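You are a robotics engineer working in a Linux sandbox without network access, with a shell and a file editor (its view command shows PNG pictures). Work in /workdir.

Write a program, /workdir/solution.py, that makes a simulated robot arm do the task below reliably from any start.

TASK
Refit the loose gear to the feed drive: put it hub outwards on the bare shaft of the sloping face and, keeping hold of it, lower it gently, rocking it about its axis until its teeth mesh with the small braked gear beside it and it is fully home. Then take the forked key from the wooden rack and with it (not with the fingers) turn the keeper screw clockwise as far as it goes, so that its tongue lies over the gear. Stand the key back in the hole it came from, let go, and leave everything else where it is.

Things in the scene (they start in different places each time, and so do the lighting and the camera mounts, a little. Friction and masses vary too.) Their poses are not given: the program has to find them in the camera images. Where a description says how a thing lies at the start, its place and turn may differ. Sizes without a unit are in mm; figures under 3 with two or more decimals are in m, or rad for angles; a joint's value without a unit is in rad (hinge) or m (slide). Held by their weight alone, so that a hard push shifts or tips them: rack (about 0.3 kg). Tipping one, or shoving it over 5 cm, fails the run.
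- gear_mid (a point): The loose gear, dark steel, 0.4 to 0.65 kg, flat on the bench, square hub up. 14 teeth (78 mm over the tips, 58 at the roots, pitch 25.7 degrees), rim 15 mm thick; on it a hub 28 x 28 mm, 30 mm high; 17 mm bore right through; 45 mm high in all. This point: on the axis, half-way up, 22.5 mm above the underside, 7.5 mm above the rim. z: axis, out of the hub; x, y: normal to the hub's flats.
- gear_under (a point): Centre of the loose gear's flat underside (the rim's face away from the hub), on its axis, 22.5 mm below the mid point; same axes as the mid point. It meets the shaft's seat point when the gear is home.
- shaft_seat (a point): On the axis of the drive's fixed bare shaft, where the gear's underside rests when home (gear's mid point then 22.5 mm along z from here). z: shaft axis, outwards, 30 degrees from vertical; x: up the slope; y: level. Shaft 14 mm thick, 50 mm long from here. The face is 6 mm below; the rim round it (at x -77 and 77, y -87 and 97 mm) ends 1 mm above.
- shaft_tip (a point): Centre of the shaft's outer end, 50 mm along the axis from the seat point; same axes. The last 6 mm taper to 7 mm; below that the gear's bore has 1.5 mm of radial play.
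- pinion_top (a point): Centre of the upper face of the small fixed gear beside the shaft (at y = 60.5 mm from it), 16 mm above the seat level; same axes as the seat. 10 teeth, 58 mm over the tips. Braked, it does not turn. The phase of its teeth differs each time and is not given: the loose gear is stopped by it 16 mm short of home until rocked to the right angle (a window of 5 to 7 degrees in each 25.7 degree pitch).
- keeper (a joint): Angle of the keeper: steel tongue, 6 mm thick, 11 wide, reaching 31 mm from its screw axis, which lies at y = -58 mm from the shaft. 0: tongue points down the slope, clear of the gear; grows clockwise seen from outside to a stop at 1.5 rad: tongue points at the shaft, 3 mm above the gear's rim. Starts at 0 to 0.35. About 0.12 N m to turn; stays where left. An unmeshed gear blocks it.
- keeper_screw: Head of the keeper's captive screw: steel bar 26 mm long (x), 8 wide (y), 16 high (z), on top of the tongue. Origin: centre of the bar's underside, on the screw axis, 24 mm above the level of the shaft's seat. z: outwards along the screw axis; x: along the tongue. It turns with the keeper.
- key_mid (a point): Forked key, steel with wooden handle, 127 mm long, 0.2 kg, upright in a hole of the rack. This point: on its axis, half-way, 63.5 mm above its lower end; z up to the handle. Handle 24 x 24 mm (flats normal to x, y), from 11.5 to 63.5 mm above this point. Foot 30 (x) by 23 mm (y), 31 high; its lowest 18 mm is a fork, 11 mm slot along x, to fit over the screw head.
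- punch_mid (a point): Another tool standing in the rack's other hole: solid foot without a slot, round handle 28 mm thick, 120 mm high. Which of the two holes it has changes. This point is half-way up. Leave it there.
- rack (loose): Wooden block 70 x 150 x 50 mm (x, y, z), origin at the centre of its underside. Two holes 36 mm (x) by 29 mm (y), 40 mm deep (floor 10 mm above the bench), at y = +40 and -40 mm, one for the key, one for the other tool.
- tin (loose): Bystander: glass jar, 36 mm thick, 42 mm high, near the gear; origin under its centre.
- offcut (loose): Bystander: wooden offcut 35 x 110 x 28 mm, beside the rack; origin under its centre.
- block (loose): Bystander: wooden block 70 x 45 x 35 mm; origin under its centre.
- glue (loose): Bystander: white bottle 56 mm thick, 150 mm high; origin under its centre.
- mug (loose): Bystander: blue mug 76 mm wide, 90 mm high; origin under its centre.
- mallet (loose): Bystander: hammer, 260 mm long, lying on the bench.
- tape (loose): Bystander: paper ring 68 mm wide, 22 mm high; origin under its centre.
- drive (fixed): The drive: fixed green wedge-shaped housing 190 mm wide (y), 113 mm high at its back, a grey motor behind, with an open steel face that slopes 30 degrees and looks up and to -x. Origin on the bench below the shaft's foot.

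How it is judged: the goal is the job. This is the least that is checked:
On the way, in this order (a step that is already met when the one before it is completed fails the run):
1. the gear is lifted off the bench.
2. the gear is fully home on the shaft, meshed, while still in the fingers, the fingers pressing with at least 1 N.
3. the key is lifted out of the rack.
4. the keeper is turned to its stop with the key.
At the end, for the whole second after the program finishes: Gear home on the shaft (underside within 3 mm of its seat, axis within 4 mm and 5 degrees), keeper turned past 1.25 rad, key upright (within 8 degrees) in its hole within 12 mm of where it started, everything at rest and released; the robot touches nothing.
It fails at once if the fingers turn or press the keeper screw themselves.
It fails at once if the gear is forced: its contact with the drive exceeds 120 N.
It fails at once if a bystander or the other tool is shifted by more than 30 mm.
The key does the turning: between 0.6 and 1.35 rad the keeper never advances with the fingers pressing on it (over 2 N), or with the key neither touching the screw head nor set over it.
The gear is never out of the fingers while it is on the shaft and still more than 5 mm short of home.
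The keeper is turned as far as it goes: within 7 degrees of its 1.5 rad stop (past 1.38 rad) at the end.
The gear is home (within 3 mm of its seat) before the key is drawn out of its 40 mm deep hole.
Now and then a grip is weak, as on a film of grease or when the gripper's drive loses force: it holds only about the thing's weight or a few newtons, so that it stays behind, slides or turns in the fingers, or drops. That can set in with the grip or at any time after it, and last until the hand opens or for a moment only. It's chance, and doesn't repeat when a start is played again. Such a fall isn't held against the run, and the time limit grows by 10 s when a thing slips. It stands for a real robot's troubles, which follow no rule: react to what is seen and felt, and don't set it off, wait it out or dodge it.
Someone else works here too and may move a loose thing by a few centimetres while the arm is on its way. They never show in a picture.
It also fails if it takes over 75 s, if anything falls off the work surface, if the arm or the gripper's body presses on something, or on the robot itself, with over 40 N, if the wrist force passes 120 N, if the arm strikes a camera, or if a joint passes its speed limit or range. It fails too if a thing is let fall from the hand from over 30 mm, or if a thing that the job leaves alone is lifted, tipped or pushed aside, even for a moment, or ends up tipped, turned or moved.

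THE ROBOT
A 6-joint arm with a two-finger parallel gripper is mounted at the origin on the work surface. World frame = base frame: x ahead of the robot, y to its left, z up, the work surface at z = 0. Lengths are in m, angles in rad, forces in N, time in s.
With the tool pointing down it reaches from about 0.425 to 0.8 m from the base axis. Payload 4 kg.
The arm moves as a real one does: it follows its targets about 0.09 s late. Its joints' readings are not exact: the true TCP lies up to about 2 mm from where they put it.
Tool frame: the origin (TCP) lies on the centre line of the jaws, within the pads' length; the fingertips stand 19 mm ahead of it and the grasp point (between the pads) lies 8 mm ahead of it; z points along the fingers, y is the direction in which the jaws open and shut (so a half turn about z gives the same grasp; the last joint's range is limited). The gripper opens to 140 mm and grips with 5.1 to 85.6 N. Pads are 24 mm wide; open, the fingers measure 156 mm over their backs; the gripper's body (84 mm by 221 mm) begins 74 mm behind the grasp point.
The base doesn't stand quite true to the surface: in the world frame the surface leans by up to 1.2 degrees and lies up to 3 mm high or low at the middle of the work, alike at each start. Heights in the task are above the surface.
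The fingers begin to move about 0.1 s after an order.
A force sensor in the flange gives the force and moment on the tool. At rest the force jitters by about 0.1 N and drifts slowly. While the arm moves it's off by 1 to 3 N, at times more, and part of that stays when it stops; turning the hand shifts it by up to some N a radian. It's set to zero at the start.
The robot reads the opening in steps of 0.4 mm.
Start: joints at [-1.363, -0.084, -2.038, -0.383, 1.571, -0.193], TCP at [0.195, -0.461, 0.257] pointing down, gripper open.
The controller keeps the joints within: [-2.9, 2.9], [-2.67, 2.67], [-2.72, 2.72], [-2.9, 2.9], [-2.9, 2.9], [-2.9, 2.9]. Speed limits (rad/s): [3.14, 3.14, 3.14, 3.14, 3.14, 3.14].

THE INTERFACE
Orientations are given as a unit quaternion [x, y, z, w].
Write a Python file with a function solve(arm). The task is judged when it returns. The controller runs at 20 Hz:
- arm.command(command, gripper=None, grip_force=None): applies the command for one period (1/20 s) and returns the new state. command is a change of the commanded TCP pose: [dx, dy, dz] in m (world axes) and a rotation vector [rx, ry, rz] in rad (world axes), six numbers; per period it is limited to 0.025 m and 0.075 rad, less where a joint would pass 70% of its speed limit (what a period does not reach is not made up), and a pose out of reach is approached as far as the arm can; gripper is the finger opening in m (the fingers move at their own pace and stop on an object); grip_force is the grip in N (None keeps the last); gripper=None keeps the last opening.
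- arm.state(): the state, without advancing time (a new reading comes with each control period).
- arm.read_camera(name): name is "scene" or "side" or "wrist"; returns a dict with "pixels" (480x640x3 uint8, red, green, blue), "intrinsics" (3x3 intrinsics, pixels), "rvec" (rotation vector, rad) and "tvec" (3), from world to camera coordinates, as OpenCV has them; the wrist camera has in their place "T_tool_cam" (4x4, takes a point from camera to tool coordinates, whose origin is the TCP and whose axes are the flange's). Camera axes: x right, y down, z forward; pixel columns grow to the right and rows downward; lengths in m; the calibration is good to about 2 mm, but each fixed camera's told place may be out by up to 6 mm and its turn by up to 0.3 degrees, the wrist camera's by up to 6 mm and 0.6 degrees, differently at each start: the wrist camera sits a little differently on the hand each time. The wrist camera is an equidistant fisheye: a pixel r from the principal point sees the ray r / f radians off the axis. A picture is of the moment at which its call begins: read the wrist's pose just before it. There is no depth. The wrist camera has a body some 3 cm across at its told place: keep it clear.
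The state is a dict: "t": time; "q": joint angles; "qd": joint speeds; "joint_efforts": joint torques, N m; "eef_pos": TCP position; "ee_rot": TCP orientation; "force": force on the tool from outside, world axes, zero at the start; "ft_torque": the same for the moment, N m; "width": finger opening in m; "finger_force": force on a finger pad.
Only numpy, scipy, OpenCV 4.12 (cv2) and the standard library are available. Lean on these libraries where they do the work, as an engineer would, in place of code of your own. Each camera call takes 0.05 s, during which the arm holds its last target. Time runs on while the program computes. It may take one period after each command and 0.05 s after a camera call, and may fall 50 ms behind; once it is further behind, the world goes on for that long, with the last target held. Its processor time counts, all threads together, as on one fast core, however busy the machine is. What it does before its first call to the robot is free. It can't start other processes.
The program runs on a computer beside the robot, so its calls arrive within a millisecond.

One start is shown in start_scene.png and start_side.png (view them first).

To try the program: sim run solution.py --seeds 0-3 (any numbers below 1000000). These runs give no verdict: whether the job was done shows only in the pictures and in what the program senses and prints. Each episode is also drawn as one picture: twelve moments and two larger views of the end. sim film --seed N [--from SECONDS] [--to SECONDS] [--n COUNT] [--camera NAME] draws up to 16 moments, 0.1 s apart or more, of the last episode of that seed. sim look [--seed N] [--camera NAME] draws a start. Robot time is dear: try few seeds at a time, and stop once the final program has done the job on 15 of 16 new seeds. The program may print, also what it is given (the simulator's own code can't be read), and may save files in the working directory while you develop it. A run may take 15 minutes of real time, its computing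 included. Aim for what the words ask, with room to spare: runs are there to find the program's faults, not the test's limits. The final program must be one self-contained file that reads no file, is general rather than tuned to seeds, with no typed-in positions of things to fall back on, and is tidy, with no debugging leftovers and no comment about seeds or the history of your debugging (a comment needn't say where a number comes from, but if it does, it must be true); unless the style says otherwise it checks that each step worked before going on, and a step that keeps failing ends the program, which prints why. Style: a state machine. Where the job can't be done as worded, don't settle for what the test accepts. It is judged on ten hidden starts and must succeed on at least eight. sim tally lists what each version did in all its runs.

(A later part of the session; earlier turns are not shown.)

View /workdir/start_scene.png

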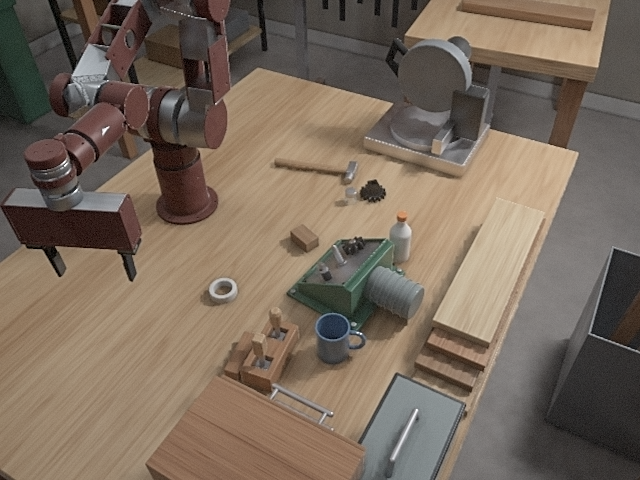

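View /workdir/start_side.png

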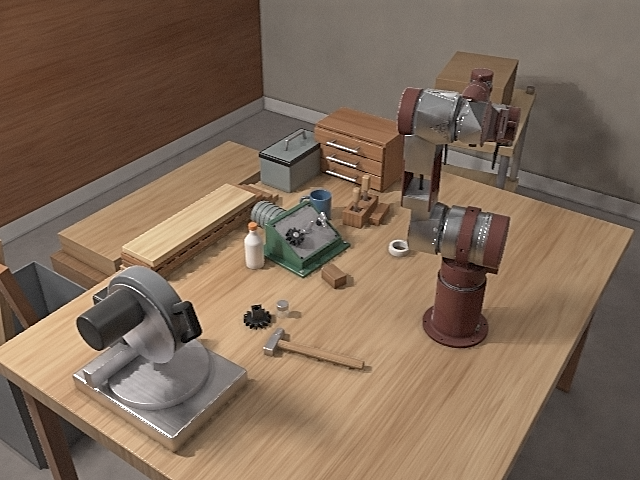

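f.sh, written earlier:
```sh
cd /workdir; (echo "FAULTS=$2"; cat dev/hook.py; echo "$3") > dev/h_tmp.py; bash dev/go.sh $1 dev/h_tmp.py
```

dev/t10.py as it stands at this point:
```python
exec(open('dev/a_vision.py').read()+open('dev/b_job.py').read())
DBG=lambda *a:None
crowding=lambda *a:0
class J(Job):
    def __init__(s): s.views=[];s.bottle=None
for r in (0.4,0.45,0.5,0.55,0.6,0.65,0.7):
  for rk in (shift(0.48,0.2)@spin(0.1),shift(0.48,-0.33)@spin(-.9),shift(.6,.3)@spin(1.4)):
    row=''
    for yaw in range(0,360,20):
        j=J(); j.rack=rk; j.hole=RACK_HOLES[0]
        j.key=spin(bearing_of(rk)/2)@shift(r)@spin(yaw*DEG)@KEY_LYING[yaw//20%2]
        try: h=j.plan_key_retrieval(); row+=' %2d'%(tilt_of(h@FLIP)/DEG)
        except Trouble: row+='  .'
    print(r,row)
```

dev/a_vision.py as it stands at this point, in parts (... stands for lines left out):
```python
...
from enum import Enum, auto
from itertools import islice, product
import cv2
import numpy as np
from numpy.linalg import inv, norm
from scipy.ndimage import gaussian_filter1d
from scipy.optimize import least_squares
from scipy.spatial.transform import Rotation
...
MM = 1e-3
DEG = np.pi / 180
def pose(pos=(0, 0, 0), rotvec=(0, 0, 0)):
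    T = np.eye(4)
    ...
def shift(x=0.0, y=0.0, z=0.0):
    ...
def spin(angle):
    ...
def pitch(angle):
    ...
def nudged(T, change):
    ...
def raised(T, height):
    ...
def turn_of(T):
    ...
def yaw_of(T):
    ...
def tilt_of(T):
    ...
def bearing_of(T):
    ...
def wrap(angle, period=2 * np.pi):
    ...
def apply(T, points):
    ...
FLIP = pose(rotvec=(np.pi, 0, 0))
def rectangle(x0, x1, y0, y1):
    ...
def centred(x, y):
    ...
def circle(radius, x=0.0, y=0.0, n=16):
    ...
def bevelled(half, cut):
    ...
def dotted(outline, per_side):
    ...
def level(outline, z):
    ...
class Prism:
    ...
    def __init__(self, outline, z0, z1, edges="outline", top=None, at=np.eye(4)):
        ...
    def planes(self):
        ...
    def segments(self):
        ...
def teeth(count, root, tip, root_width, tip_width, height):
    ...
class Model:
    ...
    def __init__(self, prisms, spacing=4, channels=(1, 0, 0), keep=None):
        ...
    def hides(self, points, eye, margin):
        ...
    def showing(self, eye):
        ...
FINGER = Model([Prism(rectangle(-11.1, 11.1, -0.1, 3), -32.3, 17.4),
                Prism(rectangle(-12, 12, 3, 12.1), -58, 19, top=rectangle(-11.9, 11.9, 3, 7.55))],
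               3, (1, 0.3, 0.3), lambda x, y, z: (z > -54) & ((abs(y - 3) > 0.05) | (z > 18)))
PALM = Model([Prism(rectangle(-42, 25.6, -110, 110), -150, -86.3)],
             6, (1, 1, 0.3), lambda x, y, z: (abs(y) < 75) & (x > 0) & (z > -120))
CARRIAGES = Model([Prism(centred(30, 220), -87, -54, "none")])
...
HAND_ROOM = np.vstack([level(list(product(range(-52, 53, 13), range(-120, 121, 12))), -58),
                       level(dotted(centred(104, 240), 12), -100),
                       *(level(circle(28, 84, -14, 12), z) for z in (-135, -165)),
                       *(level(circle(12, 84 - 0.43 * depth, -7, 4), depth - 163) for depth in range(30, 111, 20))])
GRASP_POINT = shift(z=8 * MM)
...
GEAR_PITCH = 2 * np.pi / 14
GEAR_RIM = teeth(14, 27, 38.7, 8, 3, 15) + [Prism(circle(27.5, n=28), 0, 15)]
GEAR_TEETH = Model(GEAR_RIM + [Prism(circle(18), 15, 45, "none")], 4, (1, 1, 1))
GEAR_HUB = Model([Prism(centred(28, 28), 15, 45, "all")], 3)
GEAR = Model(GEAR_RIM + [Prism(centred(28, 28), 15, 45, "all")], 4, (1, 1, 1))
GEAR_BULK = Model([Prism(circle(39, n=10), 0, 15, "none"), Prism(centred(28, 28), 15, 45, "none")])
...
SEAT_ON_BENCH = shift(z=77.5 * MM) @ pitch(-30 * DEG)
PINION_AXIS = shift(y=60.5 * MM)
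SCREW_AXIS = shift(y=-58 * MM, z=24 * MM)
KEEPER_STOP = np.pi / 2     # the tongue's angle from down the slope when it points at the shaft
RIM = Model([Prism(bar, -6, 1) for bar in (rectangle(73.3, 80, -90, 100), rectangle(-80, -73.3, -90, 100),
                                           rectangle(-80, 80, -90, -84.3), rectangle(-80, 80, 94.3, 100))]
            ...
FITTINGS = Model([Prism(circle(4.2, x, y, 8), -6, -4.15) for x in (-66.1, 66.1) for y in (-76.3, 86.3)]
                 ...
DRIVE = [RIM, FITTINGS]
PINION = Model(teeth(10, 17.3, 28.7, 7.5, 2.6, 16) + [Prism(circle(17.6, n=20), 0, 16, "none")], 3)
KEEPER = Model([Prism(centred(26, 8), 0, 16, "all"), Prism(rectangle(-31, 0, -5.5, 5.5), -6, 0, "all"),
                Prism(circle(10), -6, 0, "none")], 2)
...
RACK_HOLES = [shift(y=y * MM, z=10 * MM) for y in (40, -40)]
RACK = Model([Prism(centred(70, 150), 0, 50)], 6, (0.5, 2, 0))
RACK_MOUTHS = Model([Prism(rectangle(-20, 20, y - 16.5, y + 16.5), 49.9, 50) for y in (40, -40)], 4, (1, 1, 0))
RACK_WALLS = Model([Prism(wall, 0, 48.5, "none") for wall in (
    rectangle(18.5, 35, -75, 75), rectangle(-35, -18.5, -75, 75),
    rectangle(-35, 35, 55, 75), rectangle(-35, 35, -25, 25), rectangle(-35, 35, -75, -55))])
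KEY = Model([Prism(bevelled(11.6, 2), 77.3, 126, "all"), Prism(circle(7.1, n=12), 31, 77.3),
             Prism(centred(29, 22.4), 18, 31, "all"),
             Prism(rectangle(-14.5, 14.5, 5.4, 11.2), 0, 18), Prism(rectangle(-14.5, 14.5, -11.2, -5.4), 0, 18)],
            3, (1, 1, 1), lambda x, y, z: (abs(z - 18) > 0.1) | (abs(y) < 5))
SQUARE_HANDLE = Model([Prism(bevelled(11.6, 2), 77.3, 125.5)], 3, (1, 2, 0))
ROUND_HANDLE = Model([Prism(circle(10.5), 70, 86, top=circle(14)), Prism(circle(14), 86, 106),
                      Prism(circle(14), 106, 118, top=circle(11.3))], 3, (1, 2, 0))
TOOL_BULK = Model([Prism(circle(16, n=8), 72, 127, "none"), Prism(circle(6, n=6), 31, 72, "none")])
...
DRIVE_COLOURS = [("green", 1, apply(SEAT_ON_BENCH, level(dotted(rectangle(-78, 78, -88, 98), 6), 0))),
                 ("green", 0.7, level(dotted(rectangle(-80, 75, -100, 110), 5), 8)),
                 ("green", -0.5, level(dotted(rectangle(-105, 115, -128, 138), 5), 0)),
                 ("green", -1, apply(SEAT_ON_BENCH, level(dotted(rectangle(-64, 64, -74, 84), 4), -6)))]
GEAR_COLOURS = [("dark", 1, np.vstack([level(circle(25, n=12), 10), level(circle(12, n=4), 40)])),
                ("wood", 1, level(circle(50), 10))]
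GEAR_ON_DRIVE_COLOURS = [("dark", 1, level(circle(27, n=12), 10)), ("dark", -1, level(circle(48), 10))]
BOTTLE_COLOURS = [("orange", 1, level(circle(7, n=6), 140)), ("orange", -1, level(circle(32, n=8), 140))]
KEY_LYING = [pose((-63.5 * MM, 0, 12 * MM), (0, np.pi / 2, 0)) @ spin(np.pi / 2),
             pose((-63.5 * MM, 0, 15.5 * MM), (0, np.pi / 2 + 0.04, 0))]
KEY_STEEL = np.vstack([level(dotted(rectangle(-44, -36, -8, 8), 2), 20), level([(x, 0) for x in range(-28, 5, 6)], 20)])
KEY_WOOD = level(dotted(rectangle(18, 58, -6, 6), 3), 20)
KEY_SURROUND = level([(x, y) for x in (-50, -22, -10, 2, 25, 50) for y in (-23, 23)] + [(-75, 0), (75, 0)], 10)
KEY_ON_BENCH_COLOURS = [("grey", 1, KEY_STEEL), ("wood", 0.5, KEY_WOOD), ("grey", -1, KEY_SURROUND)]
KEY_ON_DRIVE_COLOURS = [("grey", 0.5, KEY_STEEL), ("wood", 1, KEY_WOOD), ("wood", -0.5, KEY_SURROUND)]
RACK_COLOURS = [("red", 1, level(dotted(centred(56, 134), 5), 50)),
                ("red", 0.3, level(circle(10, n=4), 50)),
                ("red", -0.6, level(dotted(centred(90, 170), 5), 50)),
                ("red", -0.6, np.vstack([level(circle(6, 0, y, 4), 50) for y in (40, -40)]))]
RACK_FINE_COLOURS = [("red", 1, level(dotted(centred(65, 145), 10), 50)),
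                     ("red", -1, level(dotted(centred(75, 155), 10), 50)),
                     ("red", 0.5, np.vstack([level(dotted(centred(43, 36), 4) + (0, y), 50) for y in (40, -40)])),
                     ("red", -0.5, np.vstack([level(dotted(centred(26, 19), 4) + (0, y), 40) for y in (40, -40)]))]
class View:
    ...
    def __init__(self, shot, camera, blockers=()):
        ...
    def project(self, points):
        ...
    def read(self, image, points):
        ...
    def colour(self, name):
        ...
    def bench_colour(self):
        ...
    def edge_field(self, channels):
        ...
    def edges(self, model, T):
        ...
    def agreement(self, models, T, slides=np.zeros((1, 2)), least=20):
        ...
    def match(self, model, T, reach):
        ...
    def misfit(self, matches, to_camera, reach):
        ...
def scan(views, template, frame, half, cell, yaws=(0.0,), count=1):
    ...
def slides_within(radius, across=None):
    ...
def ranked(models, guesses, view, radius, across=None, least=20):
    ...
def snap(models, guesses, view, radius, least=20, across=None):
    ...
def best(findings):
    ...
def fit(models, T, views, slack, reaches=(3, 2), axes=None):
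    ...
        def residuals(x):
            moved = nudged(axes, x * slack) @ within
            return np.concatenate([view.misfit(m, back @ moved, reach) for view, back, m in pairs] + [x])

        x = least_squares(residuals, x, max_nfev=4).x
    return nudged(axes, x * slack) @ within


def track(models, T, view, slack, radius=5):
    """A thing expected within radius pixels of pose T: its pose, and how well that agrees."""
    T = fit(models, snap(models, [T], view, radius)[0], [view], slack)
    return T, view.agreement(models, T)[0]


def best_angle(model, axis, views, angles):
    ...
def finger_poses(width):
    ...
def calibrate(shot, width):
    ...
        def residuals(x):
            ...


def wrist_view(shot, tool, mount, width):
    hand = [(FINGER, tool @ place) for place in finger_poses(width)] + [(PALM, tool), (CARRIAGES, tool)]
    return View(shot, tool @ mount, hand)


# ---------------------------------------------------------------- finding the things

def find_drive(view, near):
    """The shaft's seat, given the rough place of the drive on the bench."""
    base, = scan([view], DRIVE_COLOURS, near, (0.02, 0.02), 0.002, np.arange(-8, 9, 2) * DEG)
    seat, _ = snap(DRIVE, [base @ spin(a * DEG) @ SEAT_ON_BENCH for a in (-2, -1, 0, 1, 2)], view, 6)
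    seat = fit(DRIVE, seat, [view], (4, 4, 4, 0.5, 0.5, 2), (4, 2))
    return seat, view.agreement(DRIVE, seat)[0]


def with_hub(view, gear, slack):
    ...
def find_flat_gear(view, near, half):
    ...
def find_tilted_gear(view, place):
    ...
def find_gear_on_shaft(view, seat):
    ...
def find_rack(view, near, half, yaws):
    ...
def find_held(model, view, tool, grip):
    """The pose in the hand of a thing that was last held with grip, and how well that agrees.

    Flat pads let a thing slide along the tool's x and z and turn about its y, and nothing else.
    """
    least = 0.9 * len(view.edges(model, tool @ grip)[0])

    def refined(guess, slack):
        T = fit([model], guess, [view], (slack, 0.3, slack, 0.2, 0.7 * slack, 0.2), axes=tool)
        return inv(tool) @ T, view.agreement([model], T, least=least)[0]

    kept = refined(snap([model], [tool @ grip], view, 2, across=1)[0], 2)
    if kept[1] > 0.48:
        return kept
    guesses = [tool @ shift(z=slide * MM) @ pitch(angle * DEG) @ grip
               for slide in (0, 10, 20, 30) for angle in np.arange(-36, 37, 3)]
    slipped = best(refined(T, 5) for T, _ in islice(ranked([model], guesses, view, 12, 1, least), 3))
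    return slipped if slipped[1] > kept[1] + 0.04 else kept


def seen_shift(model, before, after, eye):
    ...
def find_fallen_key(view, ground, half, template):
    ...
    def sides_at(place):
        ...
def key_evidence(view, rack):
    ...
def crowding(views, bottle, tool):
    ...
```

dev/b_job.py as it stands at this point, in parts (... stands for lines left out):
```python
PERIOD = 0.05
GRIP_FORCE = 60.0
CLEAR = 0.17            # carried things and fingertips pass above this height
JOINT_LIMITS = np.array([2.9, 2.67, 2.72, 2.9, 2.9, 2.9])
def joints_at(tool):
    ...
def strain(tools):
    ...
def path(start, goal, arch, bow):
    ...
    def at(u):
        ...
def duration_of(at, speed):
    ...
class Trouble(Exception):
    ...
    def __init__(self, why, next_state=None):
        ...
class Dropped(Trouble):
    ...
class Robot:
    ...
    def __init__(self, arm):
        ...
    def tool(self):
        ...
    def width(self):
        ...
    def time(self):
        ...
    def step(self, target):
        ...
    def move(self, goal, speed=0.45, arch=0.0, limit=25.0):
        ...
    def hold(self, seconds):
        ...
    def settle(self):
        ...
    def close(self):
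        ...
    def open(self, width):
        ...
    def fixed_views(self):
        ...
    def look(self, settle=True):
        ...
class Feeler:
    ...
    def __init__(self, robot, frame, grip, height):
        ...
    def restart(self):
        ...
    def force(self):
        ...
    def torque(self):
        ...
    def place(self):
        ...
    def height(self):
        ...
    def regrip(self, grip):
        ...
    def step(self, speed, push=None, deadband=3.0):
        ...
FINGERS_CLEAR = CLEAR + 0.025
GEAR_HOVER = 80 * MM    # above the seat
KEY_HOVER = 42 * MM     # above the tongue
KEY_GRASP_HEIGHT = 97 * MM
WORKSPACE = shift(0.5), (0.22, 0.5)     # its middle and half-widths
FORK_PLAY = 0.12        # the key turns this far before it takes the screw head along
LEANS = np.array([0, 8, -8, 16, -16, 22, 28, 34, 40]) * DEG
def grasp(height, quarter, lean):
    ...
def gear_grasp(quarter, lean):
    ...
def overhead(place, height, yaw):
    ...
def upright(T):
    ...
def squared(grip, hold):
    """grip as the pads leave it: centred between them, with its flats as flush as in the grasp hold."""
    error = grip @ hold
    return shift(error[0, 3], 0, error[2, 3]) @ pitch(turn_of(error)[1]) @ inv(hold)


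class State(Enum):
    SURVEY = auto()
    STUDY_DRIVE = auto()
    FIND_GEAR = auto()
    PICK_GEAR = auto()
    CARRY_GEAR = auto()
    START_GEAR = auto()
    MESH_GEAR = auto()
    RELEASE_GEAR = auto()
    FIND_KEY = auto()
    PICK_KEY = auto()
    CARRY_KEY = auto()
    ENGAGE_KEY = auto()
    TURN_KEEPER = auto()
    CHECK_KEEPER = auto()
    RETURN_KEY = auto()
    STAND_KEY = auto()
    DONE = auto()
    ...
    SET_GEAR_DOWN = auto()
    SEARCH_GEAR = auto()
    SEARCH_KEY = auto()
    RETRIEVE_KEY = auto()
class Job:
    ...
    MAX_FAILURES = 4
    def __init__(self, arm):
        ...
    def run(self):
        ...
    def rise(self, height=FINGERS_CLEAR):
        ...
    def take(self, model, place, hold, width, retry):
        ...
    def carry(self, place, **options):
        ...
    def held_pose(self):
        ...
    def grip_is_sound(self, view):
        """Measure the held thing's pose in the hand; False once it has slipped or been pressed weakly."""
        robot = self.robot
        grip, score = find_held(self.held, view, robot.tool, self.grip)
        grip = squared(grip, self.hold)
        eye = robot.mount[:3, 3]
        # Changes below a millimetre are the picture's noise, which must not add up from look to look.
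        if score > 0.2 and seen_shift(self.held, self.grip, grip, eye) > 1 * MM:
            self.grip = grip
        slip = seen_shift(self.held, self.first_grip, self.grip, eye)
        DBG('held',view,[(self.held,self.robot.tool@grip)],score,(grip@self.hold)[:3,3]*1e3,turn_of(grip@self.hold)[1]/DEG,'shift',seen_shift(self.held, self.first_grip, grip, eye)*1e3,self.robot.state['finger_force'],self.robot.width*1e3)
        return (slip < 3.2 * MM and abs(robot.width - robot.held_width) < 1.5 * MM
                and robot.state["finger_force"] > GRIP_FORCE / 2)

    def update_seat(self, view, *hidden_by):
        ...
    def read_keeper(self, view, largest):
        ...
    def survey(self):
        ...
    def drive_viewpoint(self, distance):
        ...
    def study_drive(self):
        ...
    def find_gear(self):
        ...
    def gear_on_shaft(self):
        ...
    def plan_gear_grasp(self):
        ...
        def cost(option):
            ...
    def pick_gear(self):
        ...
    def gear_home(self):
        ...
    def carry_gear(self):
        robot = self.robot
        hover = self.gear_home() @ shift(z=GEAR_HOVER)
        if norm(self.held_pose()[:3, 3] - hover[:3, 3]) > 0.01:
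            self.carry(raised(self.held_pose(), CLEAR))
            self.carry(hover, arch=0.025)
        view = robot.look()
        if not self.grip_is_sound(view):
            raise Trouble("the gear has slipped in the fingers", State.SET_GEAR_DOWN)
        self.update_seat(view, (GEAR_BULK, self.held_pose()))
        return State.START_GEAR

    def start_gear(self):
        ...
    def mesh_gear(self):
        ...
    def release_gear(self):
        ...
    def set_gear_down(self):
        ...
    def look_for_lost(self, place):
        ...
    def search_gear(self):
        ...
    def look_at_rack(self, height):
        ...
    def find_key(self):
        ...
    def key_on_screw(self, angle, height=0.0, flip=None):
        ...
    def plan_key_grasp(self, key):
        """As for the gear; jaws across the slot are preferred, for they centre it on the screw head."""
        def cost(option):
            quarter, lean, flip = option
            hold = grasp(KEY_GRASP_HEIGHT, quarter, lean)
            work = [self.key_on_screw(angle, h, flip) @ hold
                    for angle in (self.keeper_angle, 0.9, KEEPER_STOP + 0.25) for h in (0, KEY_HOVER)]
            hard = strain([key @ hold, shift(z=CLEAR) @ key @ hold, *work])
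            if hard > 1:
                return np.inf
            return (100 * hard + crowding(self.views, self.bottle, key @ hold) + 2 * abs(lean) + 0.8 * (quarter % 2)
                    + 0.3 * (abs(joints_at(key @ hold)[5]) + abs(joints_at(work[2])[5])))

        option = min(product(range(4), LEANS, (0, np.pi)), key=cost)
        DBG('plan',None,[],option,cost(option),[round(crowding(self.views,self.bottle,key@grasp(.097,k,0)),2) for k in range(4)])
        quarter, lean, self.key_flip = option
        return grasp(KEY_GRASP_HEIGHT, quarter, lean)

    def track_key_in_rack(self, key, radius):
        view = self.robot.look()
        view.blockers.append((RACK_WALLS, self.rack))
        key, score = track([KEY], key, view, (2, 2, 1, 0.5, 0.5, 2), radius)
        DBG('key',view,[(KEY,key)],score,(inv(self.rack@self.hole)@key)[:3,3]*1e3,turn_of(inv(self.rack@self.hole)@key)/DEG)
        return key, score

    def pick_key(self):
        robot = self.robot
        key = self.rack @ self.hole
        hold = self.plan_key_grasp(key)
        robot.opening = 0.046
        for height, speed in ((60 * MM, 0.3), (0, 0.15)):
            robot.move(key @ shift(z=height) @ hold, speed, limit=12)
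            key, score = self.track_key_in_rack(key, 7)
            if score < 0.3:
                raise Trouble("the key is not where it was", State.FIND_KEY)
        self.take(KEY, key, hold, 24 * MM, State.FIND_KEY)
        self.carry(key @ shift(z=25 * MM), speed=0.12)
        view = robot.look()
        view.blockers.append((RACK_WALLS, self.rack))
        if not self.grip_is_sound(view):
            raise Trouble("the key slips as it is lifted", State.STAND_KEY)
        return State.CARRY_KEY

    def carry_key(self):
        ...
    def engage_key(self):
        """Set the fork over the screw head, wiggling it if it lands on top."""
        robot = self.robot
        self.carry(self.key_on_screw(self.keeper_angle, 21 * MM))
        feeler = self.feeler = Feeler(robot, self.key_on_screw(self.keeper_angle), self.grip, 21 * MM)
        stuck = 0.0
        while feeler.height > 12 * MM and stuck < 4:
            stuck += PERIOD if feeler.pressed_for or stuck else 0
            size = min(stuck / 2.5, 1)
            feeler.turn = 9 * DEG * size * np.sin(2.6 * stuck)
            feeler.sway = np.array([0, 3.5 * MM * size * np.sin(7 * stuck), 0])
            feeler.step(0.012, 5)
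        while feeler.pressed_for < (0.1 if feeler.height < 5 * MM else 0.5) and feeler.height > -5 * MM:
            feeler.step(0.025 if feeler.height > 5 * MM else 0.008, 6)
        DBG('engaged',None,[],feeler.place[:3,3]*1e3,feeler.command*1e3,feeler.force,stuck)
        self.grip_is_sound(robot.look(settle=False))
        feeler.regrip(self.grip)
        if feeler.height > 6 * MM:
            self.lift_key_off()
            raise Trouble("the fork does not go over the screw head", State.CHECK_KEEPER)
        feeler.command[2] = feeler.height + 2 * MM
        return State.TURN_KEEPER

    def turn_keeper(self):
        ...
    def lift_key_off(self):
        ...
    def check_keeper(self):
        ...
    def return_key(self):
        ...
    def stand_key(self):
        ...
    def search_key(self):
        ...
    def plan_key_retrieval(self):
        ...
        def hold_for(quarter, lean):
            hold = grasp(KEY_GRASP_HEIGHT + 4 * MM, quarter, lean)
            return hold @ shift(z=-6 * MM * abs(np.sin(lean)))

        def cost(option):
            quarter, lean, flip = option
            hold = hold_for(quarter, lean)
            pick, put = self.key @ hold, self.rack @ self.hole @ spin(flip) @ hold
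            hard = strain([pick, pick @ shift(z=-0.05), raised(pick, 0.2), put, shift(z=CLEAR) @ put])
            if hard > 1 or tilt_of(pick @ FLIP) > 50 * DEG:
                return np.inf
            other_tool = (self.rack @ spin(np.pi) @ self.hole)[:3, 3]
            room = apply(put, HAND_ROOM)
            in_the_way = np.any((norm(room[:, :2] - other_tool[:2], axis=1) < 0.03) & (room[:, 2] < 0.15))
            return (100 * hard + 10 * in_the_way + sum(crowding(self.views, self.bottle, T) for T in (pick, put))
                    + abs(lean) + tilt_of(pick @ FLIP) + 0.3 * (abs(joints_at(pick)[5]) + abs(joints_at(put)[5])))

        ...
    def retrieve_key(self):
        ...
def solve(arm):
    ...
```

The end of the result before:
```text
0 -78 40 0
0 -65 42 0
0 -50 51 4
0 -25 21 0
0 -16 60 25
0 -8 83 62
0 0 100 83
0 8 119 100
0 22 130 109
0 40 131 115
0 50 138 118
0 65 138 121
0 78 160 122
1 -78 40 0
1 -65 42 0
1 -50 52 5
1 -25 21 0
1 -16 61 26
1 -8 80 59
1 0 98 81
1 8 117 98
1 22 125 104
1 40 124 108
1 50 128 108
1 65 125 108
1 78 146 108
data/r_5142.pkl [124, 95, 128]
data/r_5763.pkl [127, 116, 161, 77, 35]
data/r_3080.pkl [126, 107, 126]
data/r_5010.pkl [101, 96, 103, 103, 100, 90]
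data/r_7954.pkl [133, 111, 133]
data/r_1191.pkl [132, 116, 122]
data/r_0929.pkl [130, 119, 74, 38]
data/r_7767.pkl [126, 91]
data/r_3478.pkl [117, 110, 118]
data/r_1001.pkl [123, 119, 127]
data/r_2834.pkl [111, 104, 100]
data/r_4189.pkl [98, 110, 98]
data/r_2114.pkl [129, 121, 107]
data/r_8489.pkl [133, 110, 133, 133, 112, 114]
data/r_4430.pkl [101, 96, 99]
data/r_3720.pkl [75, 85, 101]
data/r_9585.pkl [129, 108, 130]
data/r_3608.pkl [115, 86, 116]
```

```bash
cd /workdir; python3 - <<'EOF'
a=open('dev/a_vision.py').read(); b=open('dev/b_job.py').read()
def rep(s,old,new):
    assert s.count(old)==1,(s.count(old),old); return s.replace(old,new)
a=rep(a,'''def track(models, T, view, slack, radius=5):''','''def track(models, T, view, slack, radius=5, least=20):''')
a=rep(a,'''    return T, view.agreement(models, T)[0]
''','''    return T, view.agreement(models, T, least=least)[0]
''')
a=rep(a,'''    least = 0.9 * len(view.edges(model, tool @ grip)[0])

''','''    least = 0.9 * len(view.edges(model, tool @ grip)[0])
    if least < ENOUGH_EDGES:
        return grip, 0.0

''')
a=rep(a,'''# ---------------------------------------------------------------- finding the things
''','''# ---------------------------------------------------------------- finding the things

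ENOUGH_EDGES = 65       # with fewer edge points in view the key is seen end on, and is easily mistaken

''')
b=rep(b,"slip < 3.2 * MM","slip < 3.5 * MM")
b=rep(b,"(2, 2, 1, 0.5, 0.5, 2), radius)","(2, 2, 1, 0.5, 0.5, 2), radius, ENOUGH_EDGES)")
b=rep(b,"option = min(product(range(4), LEANS, (0, np.pi)), key=cost)","option = min(product(range(4), LEANS[LEANS > -10 * DEG], (0, np.pi)), key=cost)")
b=rep(b,'''        self.grip_is_sound(view)
        if (inv(hole) @ self.held_pose())[2, 3] > 20 * MM:
''','''        missed = self.grip_is_sound(view) and not feeler.pressed_for
        if missed or (inv(hole) @ self.held_pose())[2, 3] > 20 * MM:
''')
b=rep(b,'''            hold = grasp(KEY_GRASP_HEIGHT + 4 * MM, quarter, lean)
            return hold @ shift(z=-6 * MM * abs(np.sin(lean)))
''','''            back = np.interp(abs(lean) / DEG, (25, 50, 78), (0, 10, 6)) * MM
            return grasp(KEY_GRASP_HEIGHT, quarter, lean) @ shift(z=-back)
''')
b=rep(b,"+ abs(lean) + tilt_of(pick @ FLIP) + 0.3 * (abs(joints_at(pick)[5]) + abs(joints_at(put)[5])))","+ abs(lean) + (lean < 0) + tilt_of(pick @ FLIP)\n                    + 0.3 * (abs(joints_at(pick)[5]) + abs(joints_at(put)[5])))")
open('dev/a_vision.py','w').write(a); open('dev/b_job.py','w').write(b)
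EOF
bash dev/f.sh 106 "[('RETURN_KEY',1.1,0.25,'open')]" "
_fg=Job.find_gear;_n=[]
def _x(s):
    r=_fg(s)
    if not _n: s.gear=shift(0.02,-0.025)@s.gear; _n.append(1)
    return r
Job.find_gear=_x"| cut -c1-220; bash dev/f.sh 123 "[('TURN_KEEPER',2.9,1.2,'open')]" "
_fg=Job.find_key;_n=[]
def _x(s):
    r=_fg(s)
    if not _n: s.rack=shift(0.02,0.025)@s.rack; _n.append(1)
    return r
Job.find_key=_x" | cut -c1-220
```

```text
seed 106: ran (71.1 s, 2.3 s of it while the program computed)
  peaks (forces smoothed over 0.04 s; joint_speed as a share of its limit): {'wrist_N': 19.96, 'joint_speed': 0.49}
  printed:
      0.0 s  SURVEY
      2.9 s  STUDY_DRIVE
            # keeper 0.275 0.377
            # drive 0.592 [623.93 -34.55  78.82] [-0.94 -2.49] -2.188 14.0 0.268
      5.0 s  FIND_GEAR
            # gear 0.511 [515.52 296.23  -1.72] 0.165 [0.52 1.23]
      7.1 s  PICK_GEAR
            # plan (3, 0.0) 0.231 [0.0, 0.02, 0.0, 0.0]
            # gear 0.014 [535.09 271.5   -2.03] 1.847
             the gear has been moved
      9.2 s  FIND_GEAR
            # gear 0.456 [515.78 296.38  -3.14] 0.057 [-19.74  25.15]
     11.3 s  PICK_GEAR
            # plan (0, 0.0) 0.239 [0.02, 0.0, 0.02, 0.0]
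            # gear 0.547 [515.19 296.91  -1.63] 0.631
            # gear 0.567 [515.18 297.28  -1.12] 0.933
            # closed 0.028 59.996
            # held 0.492 [-0.64  0.    0.84] 0.498 shift 0.365 59.991 27.588
     14.9 s  CARRY_GEAR
            # held 0.379 [-0.58  0.    0.64] 0.722 shift 0.509 59.991 27.588
            # seat 0.657 [-0.02  0.67  0.28] [-0.01 -0.02 -0.09]
     17.5 s  START_GEAR
     19.3 s  MESH_GEAR
            # home [ 1.37 -0.02 -0.23] [ 0.    0.   -1.27] [-2.05 -0.06  9.7 ] 0.599 2.0
            # held 0.222 [ 0.42  0.   -0.2 ] -0.306 shift 0.646 59.991 27.588
     21.9 s  RELEASE_GEAR
            # seat 0.666 [ 0.03 -0.01 -0.21] [-0.01 -0.05  0.07]
            # gearhome 0.286 [-1.16 -0.17 -0.38]
     23.1 s  FIND_KEY
            # rack 0.49 [ 537.21 -337.29    0.45] -13.293 0.004
            # evidence 0.333
     25.3 s  PICK_KEY
            # plan (0, 0.0, 0) 0.664 [0.36, 0.12, 0.22, 0.06]
            # key 0.666 [ 0.1  -0.   -0.66] [-0.21  0.44 -0.08]
            # key 0.667 [ 0.11 -0.05 -0.64] [-0.23  0.17  0.41]
            # closed 0.024 59.93
            # held 0.648 [-1.24  0.    0.88] 0.872 shift 0.865 59.93 23.595
     28.3 s  CARRY_KEY
            # held 0.592 [-0.45  0.    1.11] 0.49 shift 0.996 59.928 23.595
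            # seat 0.612 [ 0.07 -0.03 -0.68] [ 0.   -0.01 -0.1 ]
     31.4 s  ENGAGE_KEY
            # engaged [ 0.74 -0.25  1.49] [0.   0.   1.03] [-1.35  0.24  7.62] 0.0
            # held 0.551 [-0.6   0.   -0.06] 0.53 shift 0.565 59.924 23.595
     33.6 s  TURN_KEEPER
            # turned 1.758 1.733 0.423 0.082 [ 4.13  1.8  -2.61] [0.   0.   3.49] True
     37.1 s  CHECK_KEEPER
            # held 0.518 [-1.61  0.    1.72] 0.753 shift 0.598 59.929 23.595
            # held 0.411 [-0.79  0.    1.43] 0.546 shift 0.89 59.928 23.595
            # seat 0.64 [-0.3  -0.62  0.51] [-0.    0.01  0.08]
            # keeper 1.6 0.488
     39.5 s  RETURN_KEY
       !!! fault RETURN_KEY open 40.65
             the fingers have lost what they held
     41.1 s  SEARCH_KEY
            # seat 0.55 [ 0.76  0.08 -0.4 ] [0.02 0.01 0.12]
            # lost [(array([ 436., -134.,   10.]), 93, 0.52), (array([645., -29., 101.]), 83, 0.13)]
     42.1 s  RETRIEVE_KEY
            # plan (3, -1.361356816555577, 0) 4.222
            # key 0.385 [ 435.94 -130.58   11.22] 94.161
            # key 0.535 [ 436.55 -128.52   14.45] 94.357
            # closed 0.024 61.628
     47.4 s  RETURN_KEY
            # held 0.0 [-3.38  0.   -1.77] -0.315 shift 0.0 59.982 23.595
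            # rack 0.0 [ 5.02 -4.88  2.46] -0.0
            # rack 0.147 [ 528.47 -339.07    0.5 ] 2.193 0.009
            # rack 0.51 [ 536.58 -337.61    0.53] -13.209 0.008
            # held 0.0 [-3.38  0.   -1.77] -0.315 shift 0.0 59.982 23.595
     59.3 s  STAND_KEY
            # stood [-3.3  -6.04 -6.19] [-0.43  0.93 -8.33] [-1.39  2.23  5.38] 2.8
            # held 0.0 [-3.38  0.   -1.77] -0.315 shift 0.0 59.981 23.595
     65.8 s  FIND_KEY
            # rack 0.561 [ 530.54 -346.16    0.23] -12.545 0.01
            # key 0.649 [-0.53 -3.81 -0.31]
     69.7 s  done
    rec 5763
seed 106 drawn, picture: /workdir/pics/film_35_106.png
1 run
seed 123: ran (51.92 s, 4.07 s of it while the program computed)
  peaks (forces smoothed over 0.04 s; joint_speed as a share of its limit): {'wrist_N': 9.32, 'joint_speed': 0.51}
  printed:
      0.0 s  SURVEY
      3.3 s  STUDY_DRIVE
            # keeper 0.125 0.471
            # drive 0.657 [521.01 -62.47  78.01] [-19.63 -10.33] 13.99 31.0 0.262
      4.5 s  FIND_GEAR
            # gear 0.467 [419.11 320.15  -2.59] 0.015 [-0.89  0.15]
      6.7 s  PICK_GEAR
            # plan (0, 0.13962634015954636) 0.403 [0.0, 0.0, 0.0, 0.0]
            # gear 0.534 [418.25 320.54  -2.87] 0.44
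            # gear 0.52 [418.01 320.81  -2.83] 0.452
            # closed 0.028 60.0
            # held 0.581 [-0.57  0.    0.31] -0.199 shift 0.07 59.997 27.588
     10.5 s  CARRY_GEAR
            # held 0.466 [-0.03  0.   -0.01] -0.872 shift 0.543 59.997 27.588
            # seat 0.654 [-0.14  0.14  0.33] [-0.01  0.03 -0.13]
     13.1 s  START_GEAR
     15.0 s  MESH_GEAR
            # home [ 0.88 -0.39 -1.04] [ 0.    0.   -1.37] [-1.97  1.8  12.64] 0.431 2.0
            # held 0.356 [ 0.15  0.   -0.42] -0.81 shift 0.527 59.997 27.588
     17.7 s  RELEASE_GEAR
            # seat 0.674 [0.17 0.08 0.38] [-0.01  0.04 -0.04]
            # gearhome 0.332 [-0.62  0.32  0.48]
     18.9 s  FIND_KEY
            # rack 0.731 [ 573.71 -324.78   -1.34] 2.606 0.005
            # evidence 0.423
     21.1 s  PICK_KEY
            # plan (0, 0.0, 0) 0.598 [0.4, 0.36, 0.28, 0.44]
            # key 0.275 [-2.57  0.42  0.31] [0.18 0.35 0.45]
             the key is not where it was
     22.4 s  FIND_KEY
            # rack 0.739 [ 573.7  -324.58   -1.48] 2.597 0.032
            # key 0.663 [-0.04 -1.2   0.19]
     23.6 s  PICK_KEY
            # plan (0, 0.0, 0) 0.403 [0.2, 0.27, 0.03, 0.2]
            # key 0.604 [0.1  0.41 0.07] [-0.14  0.05  0.78]
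            # key 0.604 [0.33 0.88 0.06] [-0.1   0.04  1.18]
            # closed 0.024 59.943
            # held 0.643 [-0.07  0.    0.76] 0.166 shift 0.383 59.943 23.595
     26.7 s  CARRY_KEY
            # held 0.512 [-0.05  0.   -0.99] 0.324 shift 0.998 59.941 23.595
            # seat 0.688 [-0.59  0.9  -2.68] [-0.02 -0.    0.02]
     29.1 s  ENGAGE_KEY
            # engaged [ 1.3  -1.15  1.58] [0.   0.   0.48] [-2.01  0.41  9.78] 0.0
            # held 0.458 [-0.5   0.    0.08] 0.194 shift 0.772 59.945 23.595
     31.5 s  TURN_KEEPER
            # turned 1.738 1.713 0.5 0.19 [2.46 0.78 0.53] [0.   0.   3.58] True
       !!! fault TURN_KEEPER open 34.36
     35.2 s  CHECK_KEEPER
            # held 0.263 [-5.56  0.   -5.01] 17.483 shift 22.98 2.523 25.047
     35.5 s  RETURN_KEY
             the fingers have lost what they held
     35.9 s  SEARCH_KEY
            # seat 0.675 [-0.56 -0.49 -0.56] [-0.05  0.05  0.24]
            # lost [(array([382.,  51.,  13.]), 91, 0.18), (array([573., -47., 120.]), 90, 0.23), (array([ 522., -120.,   99.]), 44, 0.57)]
     38.3 s  RETRIEVE_KEY
            # plan (1, 0.4363323129985824, 0) 1.705
            # key 0.622 [ 522.77 -120.71   99.27] 44.711
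            # key 0.629 [ 522.39 -120.95  101.34] 44.246
            # closed 0.024 59.998
     43.5 s  RETURN_KEY
            # held 0.635 [ 1.14  0.   -3.06] 0.048 shift 0.632 59.998 23.595
            # rack 0.715 [ 0.13  0.83 -0.71] 0.164
            # held 0.613 [ 1.15  0.   -2.79] 0.275 shift 1.06 59.998 23.595
     47.1 s  STAND_KEY
            # stood [ 0.99 -1.03  1.61] [ 0.    0.   -0.09] [-1.19  1.71  6.73] 0.0
            # held 0.0 [ 1.15  0.   -2.79] 0.275 shift 1.06 59.999 23.595
            # key 0.629 [ 0.52 -1.88  0.81] [-0.29 -0.27 -0.62]
     50.4 s  done
    rec 9020
seed 123 drawn, picture: /workdir/pics/film_36_123.png
1 run
```

View /workdir/pics/film_35_106.png

View /workdir/pics/film_36_123.png

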